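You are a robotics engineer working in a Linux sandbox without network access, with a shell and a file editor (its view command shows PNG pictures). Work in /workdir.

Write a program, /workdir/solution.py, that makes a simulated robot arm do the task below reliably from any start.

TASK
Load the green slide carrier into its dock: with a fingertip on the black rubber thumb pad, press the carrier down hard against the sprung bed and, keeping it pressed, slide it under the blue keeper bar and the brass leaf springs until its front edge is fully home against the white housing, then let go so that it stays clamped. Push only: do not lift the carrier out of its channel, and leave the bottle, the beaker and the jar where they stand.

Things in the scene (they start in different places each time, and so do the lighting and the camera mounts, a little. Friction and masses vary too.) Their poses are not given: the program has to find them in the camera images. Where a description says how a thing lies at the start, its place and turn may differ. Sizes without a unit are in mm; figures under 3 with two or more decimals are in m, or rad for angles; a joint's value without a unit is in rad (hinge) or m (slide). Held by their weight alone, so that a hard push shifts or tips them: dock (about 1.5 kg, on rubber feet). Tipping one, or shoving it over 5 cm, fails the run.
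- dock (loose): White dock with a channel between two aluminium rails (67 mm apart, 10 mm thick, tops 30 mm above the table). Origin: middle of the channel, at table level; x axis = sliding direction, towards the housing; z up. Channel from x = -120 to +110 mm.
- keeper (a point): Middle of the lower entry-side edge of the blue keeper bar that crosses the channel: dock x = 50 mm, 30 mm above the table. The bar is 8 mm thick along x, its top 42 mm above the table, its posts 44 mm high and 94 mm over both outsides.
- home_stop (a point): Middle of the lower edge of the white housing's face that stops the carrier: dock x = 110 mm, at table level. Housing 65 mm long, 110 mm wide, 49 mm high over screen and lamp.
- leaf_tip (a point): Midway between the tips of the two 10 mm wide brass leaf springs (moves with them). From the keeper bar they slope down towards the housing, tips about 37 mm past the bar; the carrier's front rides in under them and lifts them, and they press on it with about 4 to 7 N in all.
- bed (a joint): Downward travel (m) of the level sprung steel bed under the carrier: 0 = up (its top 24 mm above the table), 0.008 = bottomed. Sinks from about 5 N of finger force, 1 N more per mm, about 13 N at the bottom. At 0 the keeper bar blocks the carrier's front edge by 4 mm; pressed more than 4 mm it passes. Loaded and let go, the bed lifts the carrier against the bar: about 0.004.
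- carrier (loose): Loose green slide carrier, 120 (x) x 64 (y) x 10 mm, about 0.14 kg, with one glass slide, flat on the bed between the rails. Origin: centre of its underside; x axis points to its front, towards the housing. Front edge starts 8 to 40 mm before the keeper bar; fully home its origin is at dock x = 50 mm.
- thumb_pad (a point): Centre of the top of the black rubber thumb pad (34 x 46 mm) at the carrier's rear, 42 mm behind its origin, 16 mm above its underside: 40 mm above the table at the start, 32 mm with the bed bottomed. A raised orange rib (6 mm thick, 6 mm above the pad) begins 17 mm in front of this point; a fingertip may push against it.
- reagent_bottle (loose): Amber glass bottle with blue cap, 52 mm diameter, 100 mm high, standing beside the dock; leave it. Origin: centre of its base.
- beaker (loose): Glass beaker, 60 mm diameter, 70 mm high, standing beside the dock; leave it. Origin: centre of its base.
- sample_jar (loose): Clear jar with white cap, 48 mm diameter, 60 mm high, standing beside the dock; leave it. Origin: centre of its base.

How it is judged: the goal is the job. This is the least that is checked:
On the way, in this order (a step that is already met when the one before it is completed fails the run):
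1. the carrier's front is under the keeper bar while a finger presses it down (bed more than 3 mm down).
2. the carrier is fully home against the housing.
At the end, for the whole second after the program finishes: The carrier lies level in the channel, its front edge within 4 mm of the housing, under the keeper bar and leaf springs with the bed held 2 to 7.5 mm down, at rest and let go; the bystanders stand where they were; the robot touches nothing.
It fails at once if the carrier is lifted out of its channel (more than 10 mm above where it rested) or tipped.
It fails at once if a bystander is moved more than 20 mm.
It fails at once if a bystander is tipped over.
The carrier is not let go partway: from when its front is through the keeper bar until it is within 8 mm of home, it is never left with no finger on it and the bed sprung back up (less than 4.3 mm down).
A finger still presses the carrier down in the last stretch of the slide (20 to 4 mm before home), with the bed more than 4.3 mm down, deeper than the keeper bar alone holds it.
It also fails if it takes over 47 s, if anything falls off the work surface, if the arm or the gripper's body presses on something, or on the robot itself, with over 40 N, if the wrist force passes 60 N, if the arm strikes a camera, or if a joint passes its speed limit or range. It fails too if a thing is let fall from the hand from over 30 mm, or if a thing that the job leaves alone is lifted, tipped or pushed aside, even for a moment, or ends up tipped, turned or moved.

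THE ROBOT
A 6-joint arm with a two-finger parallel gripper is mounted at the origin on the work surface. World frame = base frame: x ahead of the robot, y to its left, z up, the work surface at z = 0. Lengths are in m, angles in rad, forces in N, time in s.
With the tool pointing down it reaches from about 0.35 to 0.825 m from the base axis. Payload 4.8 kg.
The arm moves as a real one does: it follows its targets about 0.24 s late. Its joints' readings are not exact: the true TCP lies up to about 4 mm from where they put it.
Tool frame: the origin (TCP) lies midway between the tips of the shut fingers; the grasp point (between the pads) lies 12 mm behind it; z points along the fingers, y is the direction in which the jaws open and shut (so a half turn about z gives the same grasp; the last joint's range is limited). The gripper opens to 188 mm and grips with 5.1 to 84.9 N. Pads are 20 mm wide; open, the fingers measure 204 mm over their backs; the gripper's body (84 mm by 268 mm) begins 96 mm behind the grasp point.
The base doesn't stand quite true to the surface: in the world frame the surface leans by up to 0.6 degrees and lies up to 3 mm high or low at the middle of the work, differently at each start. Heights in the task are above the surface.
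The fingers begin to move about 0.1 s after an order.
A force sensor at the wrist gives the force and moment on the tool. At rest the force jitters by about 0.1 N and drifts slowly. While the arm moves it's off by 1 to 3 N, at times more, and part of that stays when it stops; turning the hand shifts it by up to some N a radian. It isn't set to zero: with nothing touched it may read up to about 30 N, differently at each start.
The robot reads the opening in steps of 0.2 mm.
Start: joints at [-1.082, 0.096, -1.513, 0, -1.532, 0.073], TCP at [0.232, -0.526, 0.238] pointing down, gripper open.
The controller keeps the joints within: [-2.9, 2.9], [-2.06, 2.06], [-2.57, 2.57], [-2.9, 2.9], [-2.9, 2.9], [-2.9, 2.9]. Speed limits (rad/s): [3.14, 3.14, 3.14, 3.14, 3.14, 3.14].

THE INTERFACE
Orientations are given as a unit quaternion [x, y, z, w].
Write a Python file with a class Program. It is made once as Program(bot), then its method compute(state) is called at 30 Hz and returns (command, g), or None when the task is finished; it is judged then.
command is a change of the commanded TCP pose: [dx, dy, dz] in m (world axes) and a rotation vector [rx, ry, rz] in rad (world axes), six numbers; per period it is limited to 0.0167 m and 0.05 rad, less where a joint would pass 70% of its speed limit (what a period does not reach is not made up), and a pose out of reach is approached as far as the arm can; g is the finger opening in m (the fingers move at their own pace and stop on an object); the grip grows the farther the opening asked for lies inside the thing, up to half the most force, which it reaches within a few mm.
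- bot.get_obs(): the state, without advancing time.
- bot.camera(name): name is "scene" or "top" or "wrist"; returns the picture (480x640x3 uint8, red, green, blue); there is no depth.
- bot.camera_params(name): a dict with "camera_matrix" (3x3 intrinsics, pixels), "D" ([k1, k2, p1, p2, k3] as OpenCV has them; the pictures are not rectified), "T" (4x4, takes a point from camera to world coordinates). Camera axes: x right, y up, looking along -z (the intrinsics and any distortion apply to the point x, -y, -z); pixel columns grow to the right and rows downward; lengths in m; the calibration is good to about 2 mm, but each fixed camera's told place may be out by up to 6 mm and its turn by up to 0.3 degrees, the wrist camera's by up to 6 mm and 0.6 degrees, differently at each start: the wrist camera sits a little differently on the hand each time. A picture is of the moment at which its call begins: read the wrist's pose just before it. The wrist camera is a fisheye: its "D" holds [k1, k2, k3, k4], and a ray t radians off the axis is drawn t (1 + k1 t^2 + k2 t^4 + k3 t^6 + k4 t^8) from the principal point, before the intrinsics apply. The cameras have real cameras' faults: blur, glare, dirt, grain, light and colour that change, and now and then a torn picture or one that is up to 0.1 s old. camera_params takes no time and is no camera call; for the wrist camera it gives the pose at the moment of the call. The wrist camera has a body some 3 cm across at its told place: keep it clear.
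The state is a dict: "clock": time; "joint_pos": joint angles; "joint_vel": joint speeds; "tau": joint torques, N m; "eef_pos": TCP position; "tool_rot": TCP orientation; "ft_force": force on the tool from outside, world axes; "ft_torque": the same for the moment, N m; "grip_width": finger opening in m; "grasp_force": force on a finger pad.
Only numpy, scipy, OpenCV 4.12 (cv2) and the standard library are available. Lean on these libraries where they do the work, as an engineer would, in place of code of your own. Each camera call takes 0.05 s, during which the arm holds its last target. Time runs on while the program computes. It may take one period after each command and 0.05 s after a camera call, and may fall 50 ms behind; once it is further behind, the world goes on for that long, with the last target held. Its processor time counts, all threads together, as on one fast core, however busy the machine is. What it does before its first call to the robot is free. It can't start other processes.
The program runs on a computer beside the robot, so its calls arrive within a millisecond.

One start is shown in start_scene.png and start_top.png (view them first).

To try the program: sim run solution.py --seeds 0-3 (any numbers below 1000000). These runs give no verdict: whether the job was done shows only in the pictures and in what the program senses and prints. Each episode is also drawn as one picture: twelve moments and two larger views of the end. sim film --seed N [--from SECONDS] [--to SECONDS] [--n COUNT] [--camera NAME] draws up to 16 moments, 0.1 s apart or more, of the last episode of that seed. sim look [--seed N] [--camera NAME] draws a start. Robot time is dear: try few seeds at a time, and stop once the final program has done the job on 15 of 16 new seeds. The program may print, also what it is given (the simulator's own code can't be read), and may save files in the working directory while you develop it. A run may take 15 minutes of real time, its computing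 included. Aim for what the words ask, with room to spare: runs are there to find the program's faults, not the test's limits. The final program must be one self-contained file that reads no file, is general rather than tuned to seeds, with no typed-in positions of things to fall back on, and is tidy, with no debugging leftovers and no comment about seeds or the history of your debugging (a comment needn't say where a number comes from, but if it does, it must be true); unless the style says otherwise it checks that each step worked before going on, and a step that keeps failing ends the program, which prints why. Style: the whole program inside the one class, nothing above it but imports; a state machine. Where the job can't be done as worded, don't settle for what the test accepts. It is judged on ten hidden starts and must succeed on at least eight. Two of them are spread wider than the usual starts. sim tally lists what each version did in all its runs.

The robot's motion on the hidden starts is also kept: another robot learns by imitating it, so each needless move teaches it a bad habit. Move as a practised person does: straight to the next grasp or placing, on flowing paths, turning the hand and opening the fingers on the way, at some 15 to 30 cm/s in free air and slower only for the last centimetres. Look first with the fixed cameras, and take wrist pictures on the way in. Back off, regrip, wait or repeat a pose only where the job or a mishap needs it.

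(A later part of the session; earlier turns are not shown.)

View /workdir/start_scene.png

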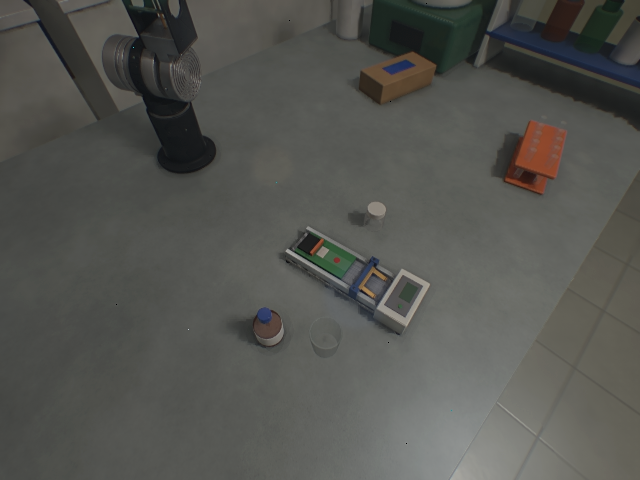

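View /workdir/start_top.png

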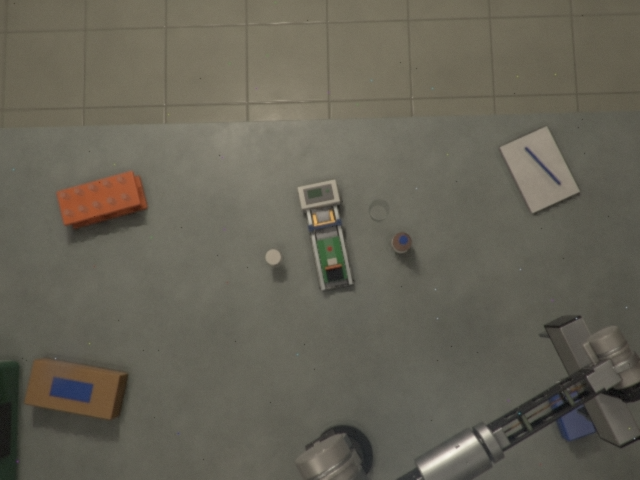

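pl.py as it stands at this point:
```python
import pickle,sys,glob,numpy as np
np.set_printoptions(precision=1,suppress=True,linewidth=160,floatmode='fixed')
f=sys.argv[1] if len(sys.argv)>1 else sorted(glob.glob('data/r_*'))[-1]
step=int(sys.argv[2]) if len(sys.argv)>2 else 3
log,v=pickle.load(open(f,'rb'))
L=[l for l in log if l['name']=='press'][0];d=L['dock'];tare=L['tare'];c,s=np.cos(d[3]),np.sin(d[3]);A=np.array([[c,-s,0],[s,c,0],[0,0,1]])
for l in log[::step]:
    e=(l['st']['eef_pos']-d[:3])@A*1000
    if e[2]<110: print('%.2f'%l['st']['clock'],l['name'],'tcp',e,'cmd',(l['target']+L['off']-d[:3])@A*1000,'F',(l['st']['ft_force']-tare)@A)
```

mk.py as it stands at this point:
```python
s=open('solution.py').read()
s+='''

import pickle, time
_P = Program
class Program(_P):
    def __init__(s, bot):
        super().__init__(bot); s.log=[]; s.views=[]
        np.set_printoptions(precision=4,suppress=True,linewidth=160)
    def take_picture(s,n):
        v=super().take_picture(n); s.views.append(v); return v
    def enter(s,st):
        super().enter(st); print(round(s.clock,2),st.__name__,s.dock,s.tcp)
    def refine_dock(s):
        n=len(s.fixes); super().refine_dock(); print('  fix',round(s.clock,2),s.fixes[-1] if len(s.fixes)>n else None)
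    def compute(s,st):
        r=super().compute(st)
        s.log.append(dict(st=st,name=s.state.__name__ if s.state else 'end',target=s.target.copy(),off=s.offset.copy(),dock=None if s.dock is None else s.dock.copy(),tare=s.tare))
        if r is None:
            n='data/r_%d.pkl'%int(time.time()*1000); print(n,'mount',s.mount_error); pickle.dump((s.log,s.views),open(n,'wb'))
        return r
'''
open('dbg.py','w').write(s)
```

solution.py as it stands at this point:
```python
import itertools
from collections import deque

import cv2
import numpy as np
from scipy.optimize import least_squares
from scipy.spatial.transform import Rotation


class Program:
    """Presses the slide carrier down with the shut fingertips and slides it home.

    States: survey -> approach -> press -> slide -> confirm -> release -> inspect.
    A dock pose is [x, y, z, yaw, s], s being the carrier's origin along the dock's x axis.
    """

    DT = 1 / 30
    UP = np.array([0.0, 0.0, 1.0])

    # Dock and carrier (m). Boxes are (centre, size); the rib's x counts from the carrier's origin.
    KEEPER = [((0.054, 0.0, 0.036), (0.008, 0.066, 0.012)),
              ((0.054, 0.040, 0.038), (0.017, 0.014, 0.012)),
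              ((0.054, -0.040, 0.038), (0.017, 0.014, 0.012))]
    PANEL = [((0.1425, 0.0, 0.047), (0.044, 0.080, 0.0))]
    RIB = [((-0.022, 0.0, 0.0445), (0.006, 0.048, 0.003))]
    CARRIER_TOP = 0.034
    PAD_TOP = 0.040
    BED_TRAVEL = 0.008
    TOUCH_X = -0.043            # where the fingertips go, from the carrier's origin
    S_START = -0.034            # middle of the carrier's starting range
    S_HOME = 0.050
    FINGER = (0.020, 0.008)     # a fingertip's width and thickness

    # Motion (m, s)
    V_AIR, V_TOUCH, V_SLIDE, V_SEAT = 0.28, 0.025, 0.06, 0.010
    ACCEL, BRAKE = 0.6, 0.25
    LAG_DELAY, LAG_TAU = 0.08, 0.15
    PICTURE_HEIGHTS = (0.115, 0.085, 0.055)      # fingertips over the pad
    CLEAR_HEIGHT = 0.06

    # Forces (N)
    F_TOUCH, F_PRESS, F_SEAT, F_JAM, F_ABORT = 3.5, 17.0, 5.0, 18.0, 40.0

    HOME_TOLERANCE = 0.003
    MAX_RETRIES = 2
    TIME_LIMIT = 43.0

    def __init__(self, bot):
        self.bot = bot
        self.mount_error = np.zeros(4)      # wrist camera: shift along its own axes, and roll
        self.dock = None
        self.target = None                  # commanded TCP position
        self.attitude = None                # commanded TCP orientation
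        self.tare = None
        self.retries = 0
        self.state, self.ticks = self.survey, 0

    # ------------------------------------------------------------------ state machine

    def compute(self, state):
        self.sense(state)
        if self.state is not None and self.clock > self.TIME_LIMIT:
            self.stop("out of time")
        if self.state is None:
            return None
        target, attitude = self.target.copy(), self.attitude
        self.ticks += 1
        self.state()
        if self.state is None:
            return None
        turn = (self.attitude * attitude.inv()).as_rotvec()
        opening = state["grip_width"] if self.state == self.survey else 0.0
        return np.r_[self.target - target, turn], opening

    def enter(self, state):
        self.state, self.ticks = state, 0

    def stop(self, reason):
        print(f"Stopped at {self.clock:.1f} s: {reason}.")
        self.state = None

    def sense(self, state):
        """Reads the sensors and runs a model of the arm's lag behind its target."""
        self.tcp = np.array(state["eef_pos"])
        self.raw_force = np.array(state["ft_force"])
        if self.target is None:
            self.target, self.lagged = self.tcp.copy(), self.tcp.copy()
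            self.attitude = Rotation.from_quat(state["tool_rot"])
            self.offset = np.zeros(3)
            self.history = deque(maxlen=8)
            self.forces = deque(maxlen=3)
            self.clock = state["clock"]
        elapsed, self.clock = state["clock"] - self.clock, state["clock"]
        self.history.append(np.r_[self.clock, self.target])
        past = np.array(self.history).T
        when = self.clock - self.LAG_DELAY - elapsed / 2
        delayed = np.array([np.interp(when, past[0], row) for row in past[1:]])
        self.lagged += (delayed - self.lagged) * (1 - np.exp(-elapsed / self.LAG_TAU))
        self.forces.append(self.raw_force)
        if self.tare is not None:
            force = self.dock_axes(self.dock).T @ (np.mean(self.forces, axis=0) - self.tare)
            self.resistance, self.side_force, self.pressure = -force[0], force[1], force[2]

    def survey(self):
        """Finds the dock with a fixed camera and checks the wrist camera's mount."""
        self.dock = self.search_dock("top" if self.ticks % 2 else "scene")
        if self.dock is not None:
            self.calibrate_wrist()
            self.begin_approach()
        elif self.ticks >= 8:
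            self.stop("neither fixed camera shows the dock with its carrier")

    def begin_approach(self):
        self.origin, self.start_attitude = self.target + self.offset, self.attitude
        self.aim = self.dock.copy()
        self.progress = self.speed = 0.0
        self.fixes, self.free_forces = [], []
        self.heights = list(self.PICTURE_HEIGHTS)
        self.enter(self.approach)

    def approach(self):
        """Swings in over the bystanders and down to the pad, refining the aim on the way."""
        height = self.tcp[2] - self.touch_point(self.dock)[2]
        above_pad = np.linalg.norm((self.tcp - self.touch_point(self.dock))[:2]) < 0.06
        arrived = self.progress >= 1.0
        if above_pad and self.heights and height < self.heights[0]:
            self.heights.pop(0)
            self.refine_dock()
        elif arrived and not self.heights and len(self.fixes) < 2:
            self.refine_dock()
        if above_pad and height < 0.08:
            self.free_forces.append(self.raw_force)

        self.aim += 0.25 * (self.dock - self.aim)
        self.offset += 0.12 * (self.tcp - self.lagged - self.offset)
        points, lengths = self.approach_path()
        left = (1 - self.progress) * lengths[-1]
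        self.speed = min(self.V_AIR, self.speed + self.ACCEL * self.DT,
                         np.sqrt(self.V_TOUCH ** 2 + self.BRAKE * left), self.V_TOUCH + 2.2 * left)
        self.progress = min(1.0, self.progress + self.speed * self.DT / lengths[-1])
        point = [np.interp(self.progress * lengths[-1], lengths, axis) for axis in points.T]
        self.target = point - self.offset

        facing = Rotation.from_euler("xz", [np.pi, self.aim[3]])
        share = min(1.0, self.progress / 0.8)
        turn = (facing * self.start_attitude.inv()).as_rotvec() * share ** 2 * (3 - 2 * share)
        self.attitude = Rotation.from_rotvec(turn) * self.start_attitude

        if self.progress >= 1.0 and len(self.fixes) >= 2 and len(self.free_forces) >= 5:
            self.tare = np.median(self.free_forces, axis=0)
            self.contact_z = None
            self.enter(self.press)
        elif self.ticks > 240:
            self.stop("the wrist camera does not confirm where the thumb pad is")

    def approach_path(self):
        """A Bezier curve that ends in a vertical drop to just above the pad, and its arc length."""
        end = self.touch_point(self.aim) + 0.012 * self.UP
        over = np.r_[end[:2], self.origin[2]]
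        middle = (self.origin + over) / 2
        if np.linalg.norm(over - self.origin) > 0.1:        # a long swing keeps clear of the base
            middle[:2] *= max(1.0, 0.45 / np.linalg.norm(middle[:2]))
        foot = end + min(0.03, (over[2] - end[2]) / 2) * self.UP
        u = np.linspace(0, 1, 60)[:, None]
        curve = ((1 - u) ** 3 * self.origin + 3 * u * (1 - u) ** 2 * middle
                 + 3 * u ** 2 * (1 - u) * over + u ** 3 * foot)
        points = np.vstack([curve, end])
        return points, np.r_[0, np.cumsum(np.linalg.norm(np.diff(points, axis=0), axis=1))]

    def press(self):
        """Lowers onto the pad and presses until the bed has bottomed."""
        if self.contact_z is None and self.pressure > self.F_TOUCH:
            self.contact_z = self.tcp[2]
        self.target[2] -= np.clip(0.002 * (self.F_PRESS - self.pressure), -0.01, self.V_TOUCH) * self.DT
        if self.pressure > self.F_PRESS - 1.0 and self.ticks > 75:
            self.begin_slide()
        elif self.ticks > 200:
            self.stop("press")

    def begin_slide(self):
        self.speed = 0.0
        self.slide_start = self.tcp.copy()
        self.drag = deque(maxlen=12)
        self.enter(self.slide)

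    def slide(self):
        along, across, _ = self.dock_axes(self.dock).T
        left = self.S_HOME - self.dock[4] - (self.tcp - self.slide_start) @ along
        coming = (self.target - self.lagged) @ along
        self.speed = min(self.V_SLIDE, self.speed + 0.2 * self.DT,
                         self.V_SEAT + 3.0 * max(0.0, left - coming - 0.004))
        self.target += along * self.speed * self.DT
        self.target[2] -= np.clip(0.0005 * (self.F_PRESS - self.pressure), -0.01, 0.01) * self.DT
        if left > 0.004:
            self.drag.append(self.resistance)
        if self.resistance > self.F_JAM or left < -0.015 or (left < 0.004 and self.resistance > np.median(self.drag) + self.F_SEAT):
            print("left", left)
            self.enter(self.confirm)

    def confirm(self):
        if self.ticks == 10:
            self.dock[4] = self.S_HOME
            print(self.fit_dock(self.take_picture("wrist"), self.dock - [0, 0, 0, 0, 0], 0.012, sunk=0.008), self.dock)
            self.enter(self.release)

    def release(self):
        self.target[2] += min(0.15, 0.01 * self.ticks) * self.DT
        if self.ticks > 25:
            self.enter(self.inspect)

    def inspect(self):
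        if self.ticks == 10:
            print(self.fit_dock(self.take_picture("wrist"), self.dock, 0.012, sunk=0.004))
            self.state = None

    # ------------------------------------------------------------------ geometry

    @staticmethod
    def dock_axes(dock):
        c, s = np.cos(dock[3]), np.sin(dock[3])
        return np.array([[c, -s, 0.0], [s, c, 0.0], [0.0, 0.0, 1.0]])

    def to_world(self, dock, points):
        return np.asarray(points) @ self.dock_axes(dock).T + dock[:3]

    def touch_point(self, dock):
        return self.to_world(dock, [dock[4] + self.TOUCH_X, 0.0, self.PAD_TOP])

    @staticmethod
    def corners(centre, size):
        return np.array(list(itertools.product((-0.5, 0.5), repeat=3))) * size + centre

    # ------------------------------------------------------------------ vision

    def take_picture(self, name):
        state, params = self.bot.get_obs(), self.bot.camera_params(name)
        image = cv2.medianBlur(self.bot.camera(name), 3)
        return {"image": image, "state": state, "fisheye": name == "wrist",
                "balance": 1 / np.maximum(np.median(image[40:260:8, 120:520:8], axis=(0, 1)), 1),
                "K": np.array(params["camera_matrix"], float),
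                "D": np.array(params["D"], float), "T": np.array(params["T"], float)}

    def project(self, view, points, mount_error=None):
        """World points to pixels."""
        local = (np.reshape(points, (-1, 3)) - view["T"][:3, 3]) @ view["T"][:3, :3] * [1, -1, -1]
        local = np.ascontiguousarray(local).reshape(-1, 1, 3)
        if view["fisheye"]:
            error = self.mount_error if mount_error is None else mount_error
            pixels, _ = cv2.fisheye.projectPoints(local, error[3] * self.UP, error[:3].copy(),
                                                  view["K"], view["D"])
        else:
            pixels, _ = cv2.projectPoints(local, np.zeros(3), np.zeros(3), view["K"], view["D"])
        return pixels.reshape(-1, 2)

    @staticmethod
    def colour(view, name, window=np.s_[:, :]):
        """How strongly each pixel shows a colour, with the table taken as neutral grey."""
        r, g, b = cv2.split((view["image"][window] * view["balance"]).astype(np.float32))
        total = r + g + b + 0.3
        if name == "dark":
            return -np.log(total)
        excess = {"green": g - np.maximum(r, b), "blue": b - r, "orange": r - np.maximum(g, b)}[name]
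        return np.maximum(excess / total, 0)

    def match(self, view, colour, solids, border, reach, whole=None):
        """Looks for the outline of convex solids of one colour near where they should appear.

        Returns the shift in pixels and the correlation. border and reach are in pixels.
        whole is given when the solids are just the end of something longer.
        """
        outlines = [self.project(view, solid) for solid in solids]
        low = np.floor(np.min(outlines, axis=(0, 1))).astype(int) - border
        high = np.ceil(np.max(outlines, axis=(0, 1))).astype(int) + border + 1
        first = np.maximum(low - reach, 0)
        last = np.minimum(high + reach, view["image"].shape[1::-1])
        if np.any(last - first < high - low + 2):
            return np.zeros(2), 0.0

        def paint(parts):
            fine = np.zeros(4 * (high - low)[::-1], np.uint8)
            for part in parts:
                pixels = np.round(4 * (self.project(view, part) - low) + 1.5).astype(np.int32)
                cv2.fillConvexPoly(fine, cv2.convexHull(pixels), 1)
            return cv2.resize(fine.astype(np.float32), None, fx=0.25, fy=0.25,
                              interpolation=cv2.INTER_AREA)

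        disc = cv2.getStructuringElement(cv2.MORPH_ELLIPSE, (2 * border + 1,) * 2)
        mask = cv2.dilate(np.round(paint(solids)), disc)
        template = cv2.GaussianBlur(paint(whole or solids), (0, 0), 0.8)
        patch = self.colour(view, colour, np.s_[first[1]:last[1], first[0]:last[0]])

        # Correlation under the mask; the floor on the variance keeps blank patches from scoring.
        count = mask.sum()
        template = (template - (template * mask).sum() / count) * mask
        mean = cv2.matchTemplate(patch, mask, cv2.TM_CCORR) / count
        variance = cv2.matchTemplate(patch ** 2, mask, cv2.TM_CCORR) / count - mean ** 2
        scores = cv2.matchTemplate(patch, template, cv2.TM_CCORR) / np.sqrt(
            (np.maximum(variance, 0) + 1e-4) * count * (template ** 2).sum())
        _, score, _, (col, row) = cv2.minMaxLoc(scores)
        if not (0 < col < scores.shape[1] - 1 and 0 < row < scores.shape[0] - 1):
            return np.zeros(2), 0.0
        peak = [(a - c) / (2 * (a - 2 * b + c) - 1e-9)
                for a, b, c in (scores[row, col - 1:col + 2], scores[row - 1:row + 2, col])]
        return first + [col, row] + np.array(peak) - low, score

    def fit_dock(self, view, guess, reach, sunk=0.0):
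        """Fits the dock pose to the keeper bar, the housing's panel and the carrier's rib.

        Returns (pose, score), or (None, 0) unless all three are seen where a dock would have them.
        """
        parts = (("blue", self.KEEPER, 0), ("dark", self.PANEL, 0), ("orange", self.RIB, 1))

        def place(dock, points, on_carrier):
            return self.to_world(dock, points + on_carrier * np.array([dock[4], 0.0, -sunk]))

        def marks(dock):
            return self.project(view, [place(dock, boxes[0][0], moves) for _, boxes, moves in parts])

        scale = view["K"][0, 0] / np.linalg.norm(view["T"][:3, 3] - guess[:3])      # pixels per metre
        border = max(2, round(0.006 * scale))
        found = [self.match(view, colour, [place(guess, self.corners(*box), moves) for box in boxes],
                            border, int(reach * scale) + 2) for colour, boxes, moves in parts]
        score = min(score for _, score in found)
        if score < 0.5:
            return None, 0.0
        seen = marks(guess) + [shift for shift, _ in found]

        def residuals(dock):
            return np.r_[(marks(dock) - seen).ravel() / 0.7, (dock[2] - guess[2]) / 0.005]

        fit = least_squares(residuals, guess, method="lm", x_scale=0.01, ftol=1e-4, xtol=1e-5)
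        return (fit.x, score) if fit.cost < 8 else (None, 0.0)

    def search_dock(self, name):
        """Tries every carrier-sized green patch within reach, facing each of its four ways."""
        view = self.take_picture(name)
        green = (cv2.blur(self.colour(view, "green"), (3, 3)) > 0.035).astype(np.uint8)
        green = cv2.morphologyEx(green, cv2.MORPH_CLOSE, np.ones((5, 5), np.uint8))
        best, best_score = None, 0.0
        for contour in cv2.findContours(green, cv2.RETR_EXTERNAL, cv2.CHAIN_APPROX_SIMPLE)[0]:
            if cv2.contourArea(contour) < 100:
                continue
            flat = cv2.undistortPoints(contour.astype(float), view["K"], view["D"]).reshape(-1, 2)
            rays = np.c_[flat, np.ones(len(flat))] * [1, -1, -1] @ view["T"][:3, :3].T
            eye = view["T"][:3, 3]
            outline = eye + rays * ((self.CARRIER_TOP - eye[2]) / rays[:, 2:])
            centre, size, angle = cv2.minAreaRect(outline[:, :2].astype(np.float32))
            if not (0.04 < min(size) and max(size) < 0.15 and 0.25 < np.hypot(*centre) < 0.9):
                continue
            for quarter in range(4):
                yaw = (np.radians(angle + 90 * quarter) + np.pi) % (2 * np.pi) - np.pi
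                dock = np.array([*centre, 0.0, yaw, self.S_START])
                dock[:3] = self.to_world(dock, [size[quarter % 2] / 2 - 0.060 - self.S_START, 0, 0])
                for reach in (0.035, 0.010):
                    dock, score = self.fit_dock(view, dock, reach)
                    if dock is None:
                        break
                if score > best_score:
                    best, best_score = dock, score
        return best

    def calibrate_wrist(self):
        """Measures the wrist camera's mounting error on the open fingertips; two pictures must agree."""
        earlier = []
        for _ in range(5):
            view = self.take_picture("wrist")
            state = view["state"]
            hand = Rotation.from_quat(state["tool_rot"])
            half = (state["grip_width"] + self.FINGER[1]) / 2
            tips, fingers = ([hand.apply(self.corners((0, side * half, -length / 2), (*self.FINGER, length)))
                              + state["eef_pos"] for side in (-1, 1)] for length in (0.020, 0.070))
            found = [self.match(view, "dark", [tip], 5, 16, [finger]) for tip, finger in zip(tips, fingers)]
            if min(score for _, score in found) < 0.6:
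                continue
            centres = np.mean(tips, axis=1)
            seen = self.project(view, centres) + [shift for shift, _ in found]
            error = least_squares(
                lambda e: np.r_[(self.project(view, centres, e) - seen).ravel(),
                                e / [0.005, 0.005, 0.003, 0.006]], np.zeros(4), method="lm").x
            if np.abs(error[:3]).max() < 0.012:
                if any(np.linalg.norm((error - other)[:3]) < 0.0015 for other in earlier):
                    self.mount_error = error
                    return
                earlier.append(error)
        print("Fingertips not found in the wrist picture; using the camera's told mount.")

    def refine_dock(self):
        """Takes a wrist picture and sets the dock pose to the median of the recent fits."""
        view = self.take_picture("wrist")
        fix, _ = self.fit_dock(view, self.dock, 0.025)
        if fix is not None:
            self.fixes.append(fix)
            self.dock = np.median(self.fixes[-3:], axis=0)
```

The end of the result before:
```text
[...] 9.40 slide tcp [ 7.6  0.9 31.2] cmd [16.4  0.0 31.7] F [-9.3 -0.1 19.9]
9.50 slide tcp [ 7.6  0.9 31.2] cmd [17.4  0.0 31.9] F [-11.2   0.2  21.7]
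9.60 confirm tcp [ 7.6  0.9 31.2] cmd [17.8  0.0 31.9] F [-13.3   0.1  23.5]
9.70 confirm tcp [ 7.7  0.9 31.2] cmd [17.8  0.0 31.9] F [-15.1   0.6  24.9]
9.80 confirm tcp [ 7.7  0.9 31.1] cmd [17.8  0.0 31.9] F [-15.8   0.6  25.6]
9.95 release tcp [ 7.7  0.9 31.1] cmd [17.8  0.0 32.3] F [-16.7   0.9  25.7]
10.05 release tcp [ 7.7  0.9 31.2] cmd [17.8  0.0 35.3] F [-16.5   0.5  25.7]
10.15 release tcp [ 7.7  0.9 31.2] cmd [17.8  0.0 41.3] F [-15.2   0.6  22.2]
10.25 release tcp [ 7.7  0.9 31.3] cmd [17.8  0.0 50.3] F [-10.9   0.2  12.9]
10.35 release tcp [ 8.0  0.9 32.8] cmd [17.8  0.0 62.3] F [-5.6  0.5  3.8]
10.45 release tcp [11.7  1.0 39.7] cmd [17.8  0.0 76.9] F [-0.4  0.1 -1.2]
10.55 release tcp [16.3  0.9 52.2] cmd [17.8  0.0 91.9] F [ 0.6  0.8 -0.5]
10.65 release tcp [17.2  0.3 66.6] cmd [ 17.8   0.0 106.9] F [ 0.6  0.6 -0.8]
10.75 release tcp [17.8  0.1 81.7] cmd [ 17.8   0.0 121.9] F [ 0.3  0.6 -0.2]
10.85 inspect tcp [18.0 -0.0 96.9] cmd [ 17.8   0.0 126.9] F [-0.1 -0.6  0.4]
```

```bash
cd /workdir; cat > vw.py <<'E'
import pickle,sys,glob,numpy as np,cv2
rows=[]
for f in sys.argv[1:]:
    log,v=pickle.load(open(f,'rb'))
    ims=[cv2.resize(x['image'][130:310,220:380],None,fx=4,fy=4,interpolation=cv2.INTER_CUBIC) for x in v[-3:]]
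    rows.append(np.hstack([np.clip(i*(120/np.median(i)),0,255).astype(np.uint8) for i in ims]))
cv2.imwrite('m.png',np.vstack(rows)[...,::-1])
E
python3 vw.py data/r_*
```

View /workdir/m.png

View /workdir/pics/film_4_2.png

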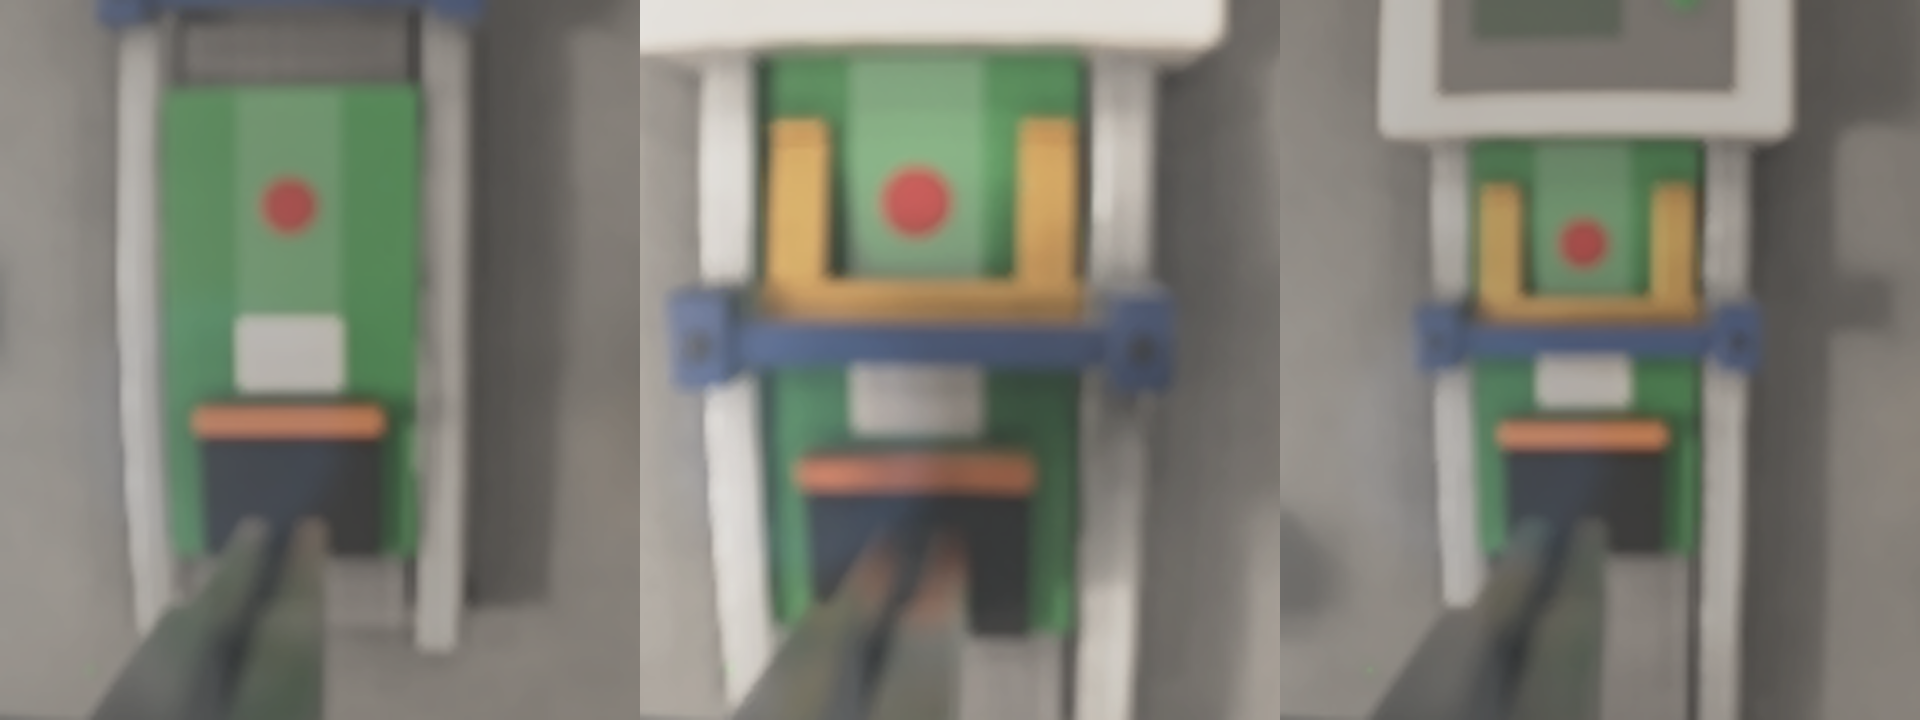

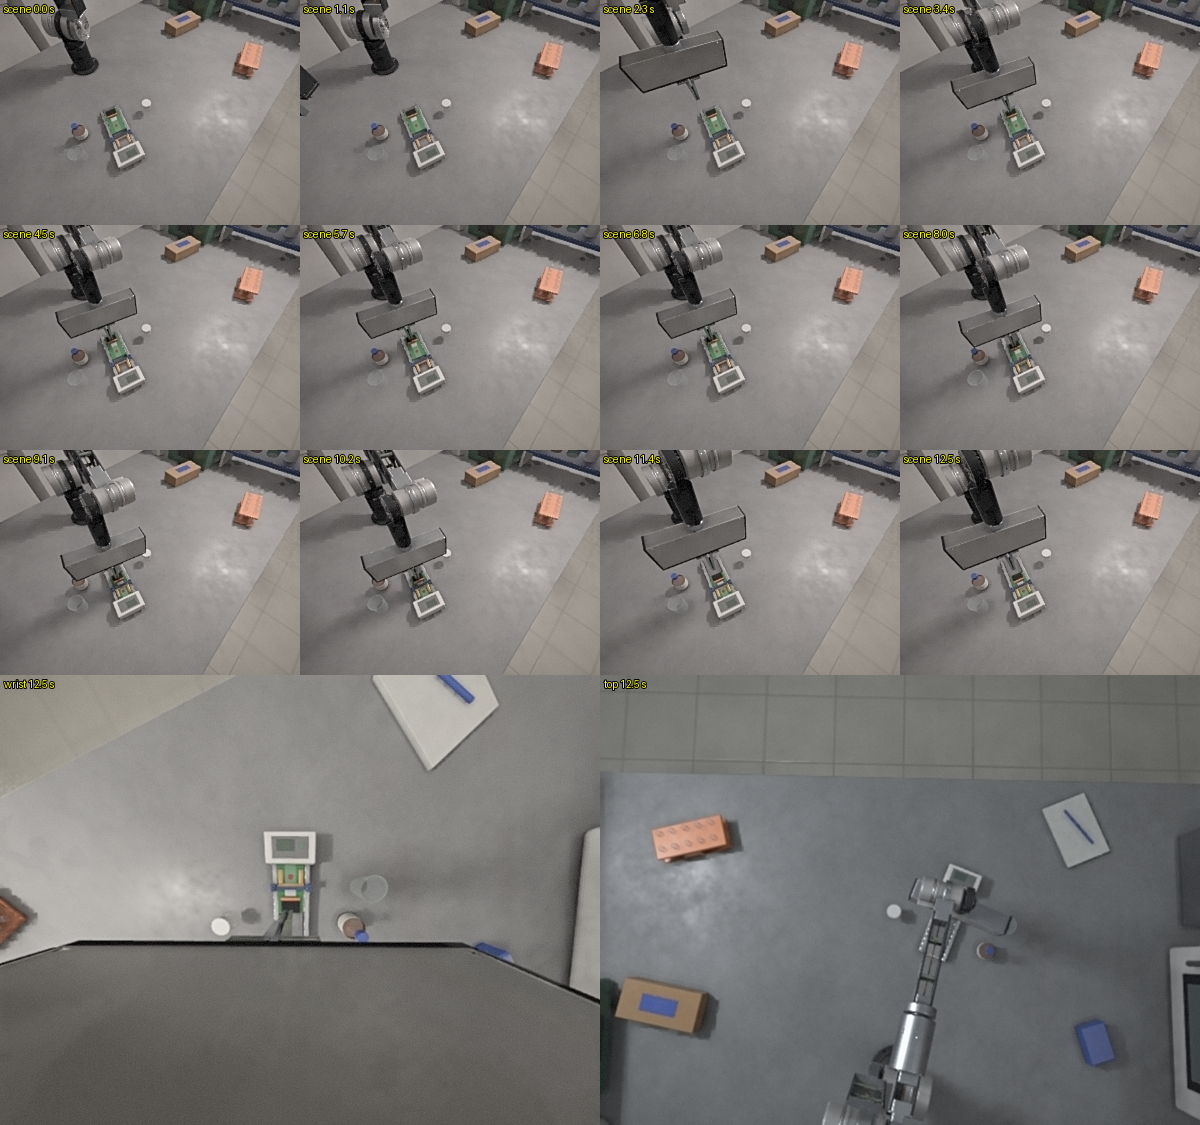

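```bash
cd /workdir; python3 - <<'E'
s=open('solution.py').read()
a=s.index("    DT = 1 / 30");b=s.index("    # ------------------------------------------------------------------ geometry")
s=s[:a]+'''    DT = 1 / 30
    UP = np.array([0.0, 0.0, 1.0])

    # Dock and carrier (m). Boxes are (centre, size); the rib's x counts from the carrier's origin.
    KEEPER = [((0.054, 0.0, 0.036), (0.008, 0.066, 0.012)),
              ((0.054, 0.040, 0.038), (0.017, 0.014, 0.012)),
              ((0.054, -0.040, 0.038), (0.017, 0.014, 0.012))]
    PANEL = [((0.1425, 0.0, 0.047), (0.044, 0.080, 0.0))]
    RIB = [((-0.022, 0.0, 0.043), (0.006, 0.048, 0.006))]
    CARRIER_TOP, CARRIER_FRONT, PAD_TOP = 0.034, 0.060, 0.040
    BED_TRAVEL, BED_CLAMPED = 0.008, 0.004
    TOUCH_X = -0.044                # where the fingertips go, from the carrier's origin
    S_START, S_KEEPER, S_HOME = -0.034, -0.010, 0.050       # mid-range start, at the bar, home
    HOME_TOLERANCE = 0.002
    FINGER = (0.020, 0.008)         # a fingertip's width and thickness

    # Motion (m, s)
    V_AIR, V_TOUCH, V_SLIDE, V_SEAT, V_LIFT = 0.28, 0.025, 0.06, 0.012, 0.18
    ACCEL = 0.6
    LAG_DELAY, LAG_TAU = 0.08, 0.15
    PICTURE_HEIGHTS = (0.115, 0.085, 0.060)                 # fingertips over the pad
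    LIFT = 0.08

    # Forces (N), and the gains that turn a force error into motion (m/N, m/s/N)
    F_TOUCH, F_BOTTOM, F_PRESS = 3.5, 13.0, 18.0
    F_SEAT, F_JAM, F_SIDE, F_BUMP, F_OVERLOAD = 4.0, 18.0, 2.5, 14.0, 42.0
    GAIN_P, GAIN_I, GAIN_SIDE = 0.00012, 0.0009, 0.0008

    MAX_RETRIES = 3
    TIME_LIMIT = 42.0

    def __init__(self, bot):
        self.bot = bot
        self.mount_error = np.zeros(4)      # wrist camera: shift along its own axes, and roll
        self.dock = None
        self.target = None                  # commanded TCP position
        self.attitude = None                # commanded TCP orientation
        self.offset = np.zeros(3)           # where the arm settles, less its target
        self.history = deque(maxlen=8)      # recent times and targets
        self.forces = deque(maxlen=2)
        self.free_forces = deque(maxlen=12)
        self.tare = np.zeros(3)
        self.retries = 0
        self.failure = None
        self.enter(self.survey)

    # ------------------------------------------------------------------ state machine

    def compute(self, state):
        if self.state is None:
            return None
        self.sense(state)
        if self.state in (self.press, self.slide, self.confirm):
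            if np.linalg.norm(self.force) > self.F_OVERLOAD:
                self.let_go("the force on the fingers is too high")
            elif self.clock > self.TIME_LIMIT:
                self.let_go("out of time")
        target, attitude = self.target.copy(), self.attitude
        self.ticks += 1
        self.state()
        if self.state is None:
            return None
        turn = (self.attitude * attitude.inv()).as_rotvec()
        opening = state["grip_width"] if self.state == self.survey else 0.0
        return np.r_[self.target - target, turn], opening

    def enter(self, state):
        self.state, self.ticks = state, 0

    def stop(self, reason):
        print(f"Gave up at {self.clock:.1f} s: {reason}.")
        self.state = None

    def may_retry(self):
        self.retries += 1
        return self.retries <= self.MAX_RETRIES and self.clock < self.TIME_LIMIT - 6

    def sense(self, state):
        """Reads the sensors and runs a model of the arm's lag behind its target."""
        self.tcp = np.array(state["eef_pos"])
        if self.target is None:
            self.target, self.lagged = self.tcp.copy(), self.tcp.copy()
            self.attitude = Rotation.from_quat(state["tool_rot"])
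            self.clock = state["clock"]
        elapsed, self.clock = state["clock"] - self.clock, state["clock"]
        self.history.append(np.r_[self.clock, self.target])
        times, *axes = np.array(self.history).T
        when = self.clock - self.LAG_DELAY - elapsed / 2
        delayed = np.array([np.interp(when, times, axis) for axis in axes])
        self.lagged += (delayed - self.lagged) * (1 - np.exp(-elapsed / self.LAG_TAU))

        self.forces.append(np.array(state["ft_force"]))
        self.force = np.mean(self.forces, axis=0) - self.tare
        if self.dock is not None:
            self.along, self.across, _ = self.dock_axes(self.dock).T

    def zero_force(self):
        """Follows the wrist sensor's reading while nothing is touched."""
        self.free_forces.append(self.forces[-1])
        self.tare = np.median(self.free_forces, axis=0)
        self.force = np.mean(self.forces, axis=0) - self.tare

    def survey(self):
        """Finds the dock with a fixed camera and checks the wrist camera's mount."""
        self.dock = self.search_dock("top" if self.ticks % 2 else "scene")
        if self.dock is not None:
            self.calibrate_wrist()
            self.begin_approach()
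        elif self.ticks >= 12:
            self.stop("neither fixed camera shows the dock with its carrier")

    def begin_approach(self):
        self.origin, self.start_attitude = self.target + self.offset, self.attitude
        self.aim = self.dock.copy()
        self.progress = self.speed = 0.0
        self.fixes, self.misses = [], 0
        self.heights = list(self.PICTURE_HEIGHTS)
        self.enter(self.approach)

    def approach(self):
        """Swings in over the bystanders and down to the pad, refining the aim on the way."""
        self.zero_force()
        if np.linalg.norm(self.force) > self.F_BUMP:
            return self.let_go("the hand met something on its way to the pad")
        apart = self.tcp - self.touch_point(self.dock)
        if self.heights and apart[2] < self.heights[0] and np.linalg.norm(apart[:2]) < 0.06:
            if self.refine_dock() or self.fixes_agree():
                self.heights.pop(0)
        elif not self.heights and not self.fixes_agree():
            self.refine_dock()
        if self.misses > 12 or len(self.fixes) > 12:
            return self.stop("the wrist camera does not confirm where the thumb pad is")

        self.aim += 0.25 * (self.dock - self.aim)
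        self.offset += 0.12 * (self.tcp - self.lagged - self.offset)
        points, lengths = self.approach_path()
        left = (1 - self.progress) * lengths[-1]
        self.speed = min(self.V_AIR, self.speed + self.ACCEL * self.DT, self.V_TOUCH + 2.4 * left)
        if left < 0.03 and not self.fixes_agree():      # stay where the whole dock is in view
            self.speed = 0.0
        self.progress = min(1.0, self.progress + self.speed * self.DT / lengths[-1])
        point = [np.interp(self.progress * lengths[-1], lengths, axis) for axis in points.T]
        self.target = point - self.offset

        facing = Rotation.from_euler("xz", [np.pi, self.aim[3]])
        share = min(1.0, self.progress / 0.8)
        turn = (facing * self.start_attitude.inv()).as_rotvec() * share ** 2 * (3 - 2 * share)
        self.attitude = Rotation.from_rotvec(turn) * self.start_attitude

        if self.progress >= 1.0:
            self.bottom = None
            self.enter(self.press)
        elif self.speed == 0.0 and self.heights and self.ticks % 15 == 0:
            self.heights.clear()

    def approach_path(self):
        """A Bezier curve that ends in a vertical drop to just above the pad, and its arc length."""
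        end = self.touch_point(self.aim) + 0.006 * self.UP
        over = np.r_[end[:2], self.origin[2]]
        middle = (self.origin + over) / 2
        if np.linalg.norm(over - self.origin) > 0.2:        # a long swing keeps clear of the base
            middle[:2] *= max(1.0, 0.45 / np.linalg.norm(middle[:2]))
        foot = end + min(0.04, (over[2] - end[2]) / 2) * self.UP
        u = np.linspace(0, 1, 60)[:, None]
        curve = ((1 - u) ** 3 * self.origin + 3 * u * (1 - u) ** 2 * middle
                 + 3 * u ** 2 * (1 - u) * over + u ** 3 * foot)
        points = np.vstack([curve, end])
        return points, np.r_[0, np.cumsum(np.linalg.norm(np.diff(points, axis=0), axis=1))]

    def press(self):
        """Lowers onto the pad until it is felt, then presses the bed down to its stop."""
        if self.bottom is None:
            height = self.tcp[2] - self.touch_point(self.dock)[2]
            if height > 0.010:
                self.zero_force()
            elif self.force[2] > self.F_TOUCH:
                self.bottom = self.tcp[2] - self.BED_TRAVEL + self.rest_depth(self.dock)
                self.last_pressure = self.force[2]
            elif height < -0.012:
                return self.let_go("the thumb pad is not where it was seen", final=False)
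            self.target[2] -= self.V_TOUCH * self.DT
            return
        self.keep_pressed()
        if self.bed_is_down() and self.force[2] > self.F_BOTTOM - 2:
            self.begin_slide()
        elif self.ticks > 120:
            self.let_go("the bed does not sink under the finger", final=False)

    def bed_is_down(self):
        """Judged by depth; by force as well, since the touch is felt a little late."""
        gap = self.tcp[2] - self.bottom
        return gap < 0.0015 or (gap < 0.004 and self.force[2] > self.F_BOTTOM + 2)

    def keep_pressed(self):
        """PI control of the downward force; gives way sideways to follow the channel."""
        pressure, side = self.force[2], self.force @ self.across
        self.target[2] += (self.GAIN_P * (pressure - self.last_pressure)
                           + self.GAIN_I * (pressure - self.F_PRESS) * self.DT)
        self.last_pressure = pressure
        excess = side - np.clip(side, -self.F_SIDE, self.F_SIDE)
        self.target += self.across * self.GAIN_SIDE * excess * self.DT

    def begin_slide(self):
        self.speed = 0.0
        self.goal = self.tcp @ self.along + self.S_HOME - self.dock[4]
        self.drag = deque(maxlen=15)
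        self.enter(self.slide)

    def slide(self):
        """Slides the pressed carrier along the channel until the housing is felt."""
        self.keep_pressed()
        if self.force[2] > self.F_BOTTOM + 2 and self.bed_is_down():
            self.bottom += 0.2 * (self.tcp[2] - self.bottom)        # follows a leaning table
        left = self.goal - self.tcp @ self.along
        coming = (self.target - self.lagged) @ self.along
        wanted = min(self.V_SLIDE, self.V_SEAT + 3.0 * max(0.0, left - coming - 0.004))
        self.speed = min(wanted if self.bed_is_down() else 0.0, self.speed + 0.2 * self.DT)
        self.target += self.along * self.speed * self.DT

        resistance = -self.force @ self.along
        if left > 0.004 or self.ticks < 12:
            self.drag.append(resistance)
        seated = left <= 0.004 and resistance > np.median(self.drag) + self.F_SEAT
        if seated or resistance > self.F_JAM or left < -0.012 or self.ticks > 210:
            self.target -= self.along * coming      # cancel the motion that is still to come
            self.enter(self.confirm)

    def confirm(self):
        """Still pressing, checks in a wrist picture that the carrier is home; if not, slides on."""
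        self.keep_pressed()
        guess = self.dock.copy()
        guess[4] = min(self.S_HOME, self.S_HOME - self.goal + self.tcp @ self.along)
        fix, _ = self.fit_dock(self.take_picture("wrist"), guess, 0.020, self.BED_TRAVEL)
        if fix is None and self.ticks < 3:
            return
        self.dock[4] = guess[4] if fix is None else fix[4]
        if self.dock[4] > self.S_HOME - self.HOME_TOLERANCE:
            self.let_go()
        elif self.may_retry():
            self.begin_slide()
        else:
            self.let_go("the carrier sticks short of the housing")

    def let_go(self, failure=None, final=True):
        """Starts the lift. A failure ends the program afterwards if it is final or keeps coming."""
        if failure and (final or not self.may_retry()):
            self.failure = failure
        self.speed = 0.0
        self.lift_to = self.target[2] + self.LIFT
        self.enter(self.release)

    def release(self):
        """Takes the forward strain out of the arm while lifting straight off the pad."""
        if self.ticks == 1:
            self.strain = max(0.0, (self.target + self.offset - self.tcp) @ self.along - 0.002)
        if self.ticks <= 5:
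            self.target -= self.along * min(self.strain / 5, 0.008)
        left = self.lift_to - self.target[2]
        self.speed = min(self.V_LIFT, self.speed + self.ACCEL * self.DT, np.sqrt(2 * self.ACCEL * left))
        self.target[2] += min(self.speed * self.DT, left)
        if self.lift_to - self.target[2] < 1e-4:
            self.enter(self.inspect)

    def inspect(self):
        """Checks that the carrier has stayed home; if not, goes down to it again."""
        if self.failure:
            return self.stop(self.failure)
        fix, _ = self.fit_dock(self.take_picture("wrist"), self.dock, 0.025, self.rest_depth(self.dock))
        if fix is not None and fix[4] > self.S_HOME - self.HOME_TOLERANCE:
            print(f"Carrier loaded at {self.clock:.1f} s.")
            self.state = None
        elif fix is not None and self.ticks >= 6:
            self.dock = fix
            if self.may_retry():
                self.begin_approach()
            else:
                self.stop("the carrier does not stay home")
        elif self.ticks >= 12:
            self.stop("the wrist camera does not show whether the carrier is home")

'''+s[b:]
s=s.replace('''    def touch_point(self, dock):
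        return self.to_world(dock, [dock[4] + self.TOUCH_X, 0.0, self.PAD_TOP])
''','''    def rest_depth(self, dock):
        """How far the bed is down with no finger on the carrier."""
        return self.BED_CLAMPED if dock[4] > self.S_KEEPER else 0.0

    def touch_point(self, dock):
        return self.to_world(dock, [dock[4] + self.TOUCH_X, 0.0, self.PAD_TOP - self.rest_depth(dock)])
''')
s=s.replace("size[quarter % 2] / 2 - 0.060 - self.S_START, 0, 0])","shift, 0.0, 0.0])").replace("                dock[:3] = self.to_world","                shift = size[quarter % 2] / 2 - self.CARRIER_FRONT - self.S_START\n                dock[:3] = self.to_world")
a=s.index("    def refine_dock")
s=s[:a]+'''    def refine_dock(self):
        """Takes a wrist picture and sets the dock pose to the median of the recent fits."""
        view = self.take_picture("wrist")
        fix, _ = self.fit_dock(view, self.dock, 0.030, self.rest_depth(self.dock))
        if fix is None:
            self.misses += 1
            return False
        self.fixes.append(fix)
        self.dock = np.median(self.fixes[-3:], axis=0)
        return True

    def fixes_agree(self):
        """Whether two of the recent fits put the pad in the same place, which a bad picture won't."""
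        pads = [self.touch_point(fix) for fix in self.fixes[-3:]]
        return any(np.linalg.norm(a - b) < 0.004 for a, b in itertools.combinations(pads, 2))
'''
open('solution.py','w').write(s)
m=open('mk.py').read()
m=m.replace("super().enter(st); print(","super().enter(st)\n        if s.dock is not None: print(")
m=m.replace("""    def refine_dock(s):
        n=len(s.fixes); super().refine_dock(); print('  fix',round(s.clock,2),s.fixes[-1] if len(s.fixes)>n else None)
""","""    def fit_dock(s,v,*a):
        r=super().fit_dock(v,*a)
        if v['fisheye']: print('   fix',round(s.clock,2),r[0],round(r[1],2))
        return r
""")
open('mk.py','w').write(m)
E
python3 mk.py; sim run dbg.py --seeds 1; python3 pl.py
```

```text
seed 1: ran (9.77 s)
  peaks (forces smoothed over 0.04 s; joint_speed as a share of its limit): {'wrist_N': 26.18, 'joint_speed': 0.23}
  printed:
    0.0 approach [ 0.5051  0.2494  0.0002  0.4084 -0.0433] [ 0.2316 -0.5248  0.2322]
       fix 3.25 [ 0.5112  0.2414  0.0005  0.4137 -0.0416] 0.83
       fix 3.47 [ 0.5114  0.241   0.0005  0.4091 -0.0415] 0.87
       fix 3.65 [ 0.5113  0.2408  0.0007  0.4058 -0.0412] 0.88
    4.2 press [ 0.5113  0.241   0.0005  0.4091 -0.0415] [0.4341 0.2051 0.0551]
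    5.1 slide [ 0.5113  0.241   0.0005  0.4091 -0.0415] [0.4339 0.205  0.0363]
    7.63 confirm [ 0.5113  0.241   0.0005  0.4091 -0.0415] [0.5164 0.241  0.0347]
       fix 7.67 [0.5106 0.2407 0.0023 0.3965 0.0498] 0.8
    7.67 release [0.5113 0.241  0.0005 0.4091 0.0498] [0.5164 0.241  0.0347]
    8.38 inspect [0.5113 0.241  0.0005 0.4091 0.0498] [0.5173 0.2418 0.0825]
       fix 8.42 [0.5106 0.2414 0.0021 0.3896 0.0492] 0.88
    Carrier loaded at 8.4 s.
    data/r_1799213772408.pkl mount [-0.0041  0.0036 -0.0019 -0.0018]
seed 1 drawn, picture: /workdir/pics/film_5_1.png
1 run
3.65 approach tcp [-86.8   3.9  99.8] cmd [-84.6  -0.5  68.8] F [ 0.4 -0.3 -0.5]
3.80 approach tcp [-85.3   2.8  82.8] cmd [-84.9  -1.3  61.3] F [ 0.7 -0.4  0.3]
3.90 approach tcp [-84.8   0.9  74.1] cmd [-85.2  -1.4  55.6] F [-0.4  0.2  0.3]
4.00 approach tcp [-84.8  -0.9  66.3] cmd [-85.3  -1.1  51.4] F [-0.0  0.1 -0.1]
4.10 approach tcp [-85.0  -1.9  59.8] cmd [-85.5  -0.5  48.1] F [-0.1 -0.0 -0.1]
4.20 press tcp [-85.1  -2.2  54.6] cmd [-85.5   0.0  46.0] F [-0.1 -0.6  0.4]
4.30 press tcp [-85.3  -2.2  50.6] cmd [-85.5   0.0  43.5] F [ 0.3 -0.1  0.4]
4.40 press tcp [-85.3  -2.2  47.5] cmd [-85.5   0.0  41.0] F [-0.1 -0.1  0.9]
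4.50 press tcp [-85.3  -2.2  44.7] cmd [-85.5   0.0  38.5] F [ 0.3 -0.2  1.1]
4.60 press tcp [-85.3  -2.2  42.6] cmd [-85.5   0.0  36.0] F [ 0.4 -0.0  5.4]
4.70 press tcp [-85.3  -2.2  40.9] cmd [-85.5   0.0  34.6] F [-0.1 -0.0  7.2]
4.80 press tcp [-85.4  -2.2  38.7] cmd [-85.5   0.0  34.0] F [0.4 0.8 9.7]
4.90 press tcp [-85.4  -2.3  37.4] cmd [-85.5   0.0  33.5] F [-0.1  1.1 11.1]
5.00 press tcp [-85.4  -2.3  36.5] cmd [-85.5   0.0  32.9] F [-0.4  0.8 11.9]
5.10 slide tcp [-85.4  -2.3  35.8] cmd [-85.5   0.0  32.5] F [ 0.1  1.5 12.0]
5.20 slide tcp [-85.4  -2.3  35.3] cmd [-84.2   0.0  32.0] F [ 0.0  1.4 12.9]
5.30 slide tcp [-85.4  -2.3  34.7] cmd [-80.9   0.0  31.7] F [-0.4  1.2 13.8]
5.40 slide tcp [-85.4  -2.3  34.3] cmd [-75.5   0.0  33.1] F [-4.1  2.1 26.3]
5.50 slide tcp [-83.4  -2.9  34.2] cmd [-69.5   0.0  34.4] F [-6.3 -0.3 27.7]
5.60 slide tcp [-79.5  -2.7  34.3] cmd [-63.5   0.0  34.7] F [-5.1 -0.2 23.4]
5.70 slide tcp [-75.1  -2.3  34.4] cmd [-57.5   0.0  34.6] F [-4.8 -0.5 20.4]
5.80 slide tcp [-69.9  -2.1  34.4] cmd [-51.5   0.0  34.6] F [-4.0 -0.4 19.1]
5.90 slide tcp [-64.2  -2.1  34.4] cmd [-45.5   0.0  34.5] F [-4.3  0.3 18.4]
6.00 slide tcp [-58.4  -2.1  34.4] cmd [-39.5   0.0  34.5] F [-5.1 -0.6 18.6]
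6.10 slide tcp [-52.5  -2.0  34.4] cmd [-33.5   0.0  34.6] F [-4.0  0.1 18.4]
6.20 slide tcp [-46.5  -2.0  34.4] cmd [-27.5   0.0  34.5] F [-4.0  0.5 18.2]
6.30 slide tcp [-40.5  -2.0  34.4] cmd [-21.5   0.0  34.5] F [-3.7 -0.3 17.5]
6.40 slide tcp [-34.6  -2.0  34.4] cmd [-15.5   0.0  34.4] F [-3.7  0.3 18.3]
6.50 slide tcp [-28.5  -2.0  34.3] cmd [-9.5  0.0 34.3] F [-3.8 -0.8 17.7]
6.60 slide tcp [-22.5  -2.0  34.3] cmd [-4.4  0.0 34.3] F [-3.7 -0.1 17.6]
6.70 slide tcp [-17.8  -2.0  34.3] cmd [-0.5  0.0 34.8] F [-8.6 -0.7 21.4]
6.80 slide tcp [-12.6  -2.0  34.3] cmd [ 2.5  0.0 34.9] F [-6.2  0.2 19.1]
6.90 slide tcp [-8.6 -2.1 34.3] cmd [ 4.8  0.0 35.0] F [-4.4 -0.4 17.4]
7.00 slide tcp [-4.6 -2.1 34.3] cmd [ 6.4  0.0 34.9] F [-5.4 -0.4 17.9]
7.10 slide tcp [-1.6 -2.0 34.2] cmd [ 7.6  0.0 34.8] F [-5.7 -0.2 17.8]
7.20 slide tcp [ 0.5 -2.1 34.2] cmd [ 8.8  0.0 34.7] F [-5.9 -0.2 17.7]
7.30 slide tcp [ 2.2 -2.1 34.2] cmd [10.0  0.0 34.7] F [-5.9 -0.6 17.6]
7.40 slide tcp [ 3.7 -2.0 34.2] cmd [11.2  0.0 34.8] F [-5.6 -0.6 18.2]
7.50 slide tcp [ 4.6 -2.0 34.2] cmd [12.4  0.0 34.9] F [-7.3  0.1 19.6]
7.60 slide tcp [ 4.6 -2.1 34.2] cmd [13.6  0.0 35.4] F [-9.8  0.3 21.6]
7.75 release tcp [ 4.7 -2.0 34.2] cmd [10.3  0.0 36.4] F [-11.8   0.1  22.5]
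7.85 release tcp [ 4.7 -2.0 34.2] cmd [ 7.6  0.0 42.4] F [-11.1   0.6  21.9]
7.95 release tcp [ 4.6 -2.1 34.2] cmd [ 6.7  0.0 54.4] F [-7.6  0.2 16.5]
8.05 release tcp [ 4.5 -2.1 36.6] cmd [ 6.7  0.0 71.7] F [-1.9  0.7  3.6]
8.15 release tcp [ 4.3 -2.1 43.3] cmd [ 6.7  0.0 89.7] F [ 0.4 -0.7 -1.3]
8.25 release tcp [ 3.6 -2.2 58.5] cmd [  6.7   0.0 105.2] F [-1.0  0.0  0.1]
8.35 release tcp [ 5.2 -1.6 76.3] cmd [  6.7   0.0 114.2] F [-0.5  0.5  0.7]
```

```bash
cd /workdir; cat > sm.py <<'E'
import pickle,sys,glob,numpy as np
for f in sorted(glob.glob('data/r_*'))[-int(sys.argv[1]):]:
    log,v=pickle.load(open(f,'rb'))
    L=[l for l in log if l['name']=='slide'][0];d=L['dock'];tare=L['tare'];c,s=np.cos(d[3]),np.sin(d[3]);A=np.array([[c,-s,0],[s,c,0],[0,0,1]])
    N=np.array([l['name'] for l in log]);E=np.array([(l['st']['eef_pos']-d[:3])@A*1000 for l in log]);F=np.array([(l['st']['ft_force']-tare)@A for l in log]);t=np.array([l['st']['clock'] for l in log])
    i=np.nonzero((N=='press')&(F[:,2]>3))[0][0];S=np.nonzero(N=='slide')[0];x=E[S,0]-E[S[0],0];M=S[x>3]
    ap=N=='approach';far=np.hypot(E[:,0]-E[i,0],E[:,1])>50
    W=np.array([l['st']['eef_pos'] for l in log]);sp=np.linalg.norm(np.diff(W,axis=0),axis=1)/np.diff(t)
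    print(f[-10:-4],'zc %.1f y %.1f x %.1f|depth %.1f..%.1f|Fz %.0f..%.0f|Fx med %.1f max %.1f end %.1f|Fy %.1f|over %.1f|clear %.0f|vmax %.2f|dF air %.1f|T %.1f'%(E[i,2],E[i,1],E[i,0]-d[4]*1000+42,E[i,2]-E[M,2].max(),E[i,2]-E[M,2].min(),F[M,2].min(),F[S,2].max(),-np.median(F[M,0]),-F[M[:-8],0].min(),-F[S[-1]:,0].min(),abs(F[S,1]).max(),x[-1]-(50-d[4]*1000),E[ap&far,2].min(),sp.max(),np.linalg.norm(F[ap],axis=1).max(),t[-1]))
E
sim run dbg.py --seeds 9-12 | grep -v "approach\|release\|inspect\|slide\|drawn"; python3 sm.py 4
```

```text
seed 9: ran (8.8 s)
  peaks (forces smoothed over 0.04 s; joint_speed as a share of its limit): {'wrist_N': 31.92, 'joint_speed': 0.21}
  printed:
       fix 2.35 [ 0.5325 -0.0904  0.0018  0.2546 -0.0288] 0.9
       fix 2.47 [ 0.532  -0.0907  0.0025  0.2552 -0.0283] 0.9
       fix 2.65 [ 0.5317 -0.0908  0.003   0.2527 -0.0282] 0.9
    3.23 press [ 0.532  -0.0907  0.0025  0.2546 -0.0283] [ 0.4608 -0.1109  0.0557]
    6.67 confirm [ 0.532  -0.0907  0.0025  0.2546 -0.0283] [ 0.5364 -0.0932  0.0343]
       fix 6.7 [ 0.531  -0.0922  0.0058  0.2608  0.0506] 0.83
       fix 7.45 [ 0.5316 -0.0921  0.0051  0.2614  0.05  ] 0.86
    Carrier loaded at 7.5 s.
    data/r_1799213802197.pkl mount [ 0.0023  0.0009 -0.0024 -0.0006]
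seed 10: ran (9.37 s)
  peaks (forces smoothed over 0.04 s; joint_speed as a share of its limit): {'wrist_N': 29.19, 'joint_speed': 0.2}
  printed:
       fix 2.88 [ 0.5912  0.0328  0.0017 -0.3134 -0.0349] 0.74
       fix 3.07 [ 0.5912  0.0325  0.0013 -0.3115 -0.0351] 0.74
       fix 3.22 [ 0.5911  0.0325  0.0015 -0.3127 -0.0348] 0.73
    3.8 press [ 0.5912  0.0325  0.0015 -0.3127 -0.0349] [0.5161 0.0555 0.0555]
    7.23 confirm [ 0.5912  0.0325  0.0015 -0.3127 -0.0349] [0.5959 0.0297 0.0361]
       fix 7.27 [ 0.5907  0.032   0.0045 -0.3145  0.0498] 0.86
       fix 8.02 [ 0.5911  0.0319  0.0065 -0.3181  0.0496] 0.76
    Carrier loaded at 8.0 s.
    data/r_1799213802061.pkl mount [-0.0039  0.0037  0.0008 -0.0006]
seed 11: ran (9.43 s)
  peaks (forces smoothed over 0.04 s; joint_speed as a share of its limit): {'wrist_N': 26.71, 'joint_speed': 0.21}
  printed:
       fix 2.75 [ 0.5668 -0.003  -0.0014 -0.4126 -0.0458] 0.81
       fix 2.93 [ 0.5673 -0.003  -0.0015 -0.4164 -0.0462] 0.83
       fix 3.08 [ 0.567  -0.0031 -0.0006 -0.4201 -0.0459] 0.84
    3.67 press [ 0.567  -0.003  -0.0014 -0.4164 -0.0459] [0.4844 0.0314 0.052 ]
    7.3 confirm [ 0.567  -0.003  -0.0014 -0.4164 -0.0459] [ 0.5718 -0.008   0.0323]
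       fix 7.33 [ 0.5667 -0.003   0.0005 -0.4139  0.0499] 0.84
       fix 8.08 [ 0.5666 -0.0041  0.0011 -0.4049  0.0495] 0.83
    Carrier loaded at 8.1 s.
    data/r_1799213802311.pkl mount [0.0026 0.0052 0.0006 0.0024]
seed 12: ran (9.67 s)
  peaks (forces smoothed over 0.04 s; joint_speed as a share of its limit): {'wrist_N': 30.99, 'joint_speed': 0.21}
  printed:
       fix 2.92 [ 0.5468  0.0594  0.0029 -0.2769 -0.0411] 0.86
       fix 3.07 [ 0.5461  0.059   0.0055 -0.2828 -0.0398] 0.85
       fix 3.22 [ 0.546   0.0586  0.006  -0.283  -0.0396] 0.86
    3.8 press [ 0.5461  0.059   0.0055 -0.2828 -0.0398] [0.4651 0.0805 0.0596]
    7.53 confirm [ 0.5461  0.059   0.0055 -0.2828 -0.0398] [0.5509 0.055  0.0359]
       fix 7.57 [ 0.5457  0.0575  0.0091 -0.2842  0.0506] 0.86
       fix 8.32 [ 0.5465  0.0579  0.0203 -0.2854  0.0499] 0.82
    Carrier loaded at 8.3 s.
    data/r_1799213802289.pkl mount [-0.0014  0.002  -0.0045  0.0047]
4 run
802061 zc 43.1 y -1.3 x -1.5|depth 8.3..8.5|Fz 17..29|Fx med 6.9 max 12.3 end 13.6|Fy 1.1|over -1.1|clear 166|vmax 0.29|dF air 3.9|T 8.0
802197 zc 40.1 y -1.8 x -3.4|depth 8.1..8.4|Fz 16..32|Fx med 7.8 max 13.4 end 13.5|Fy 7.0|over -0.9|clear 179|vmax 0.30|dF air 3.0|T 7.5
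802289 zc 37.6 y -1.8 x -1.5|depth 7.1..8.4|Fz 18..31|Fx med 6.8 max 12.2 end 13.6|Fy 1.0|over -0.8|clear 161|vmax 0.28|dF air 3.9|T 8.3
802311 zc 40.9 y -1.9 x -1.2|depth 7.1..8.2|Fz 18..28|Fx med 5.2 max 10.9 end 12.0|Fy 1.3|over -0.5|clear 170|vmax 0.28|dF air 3.8|T 8.1
```

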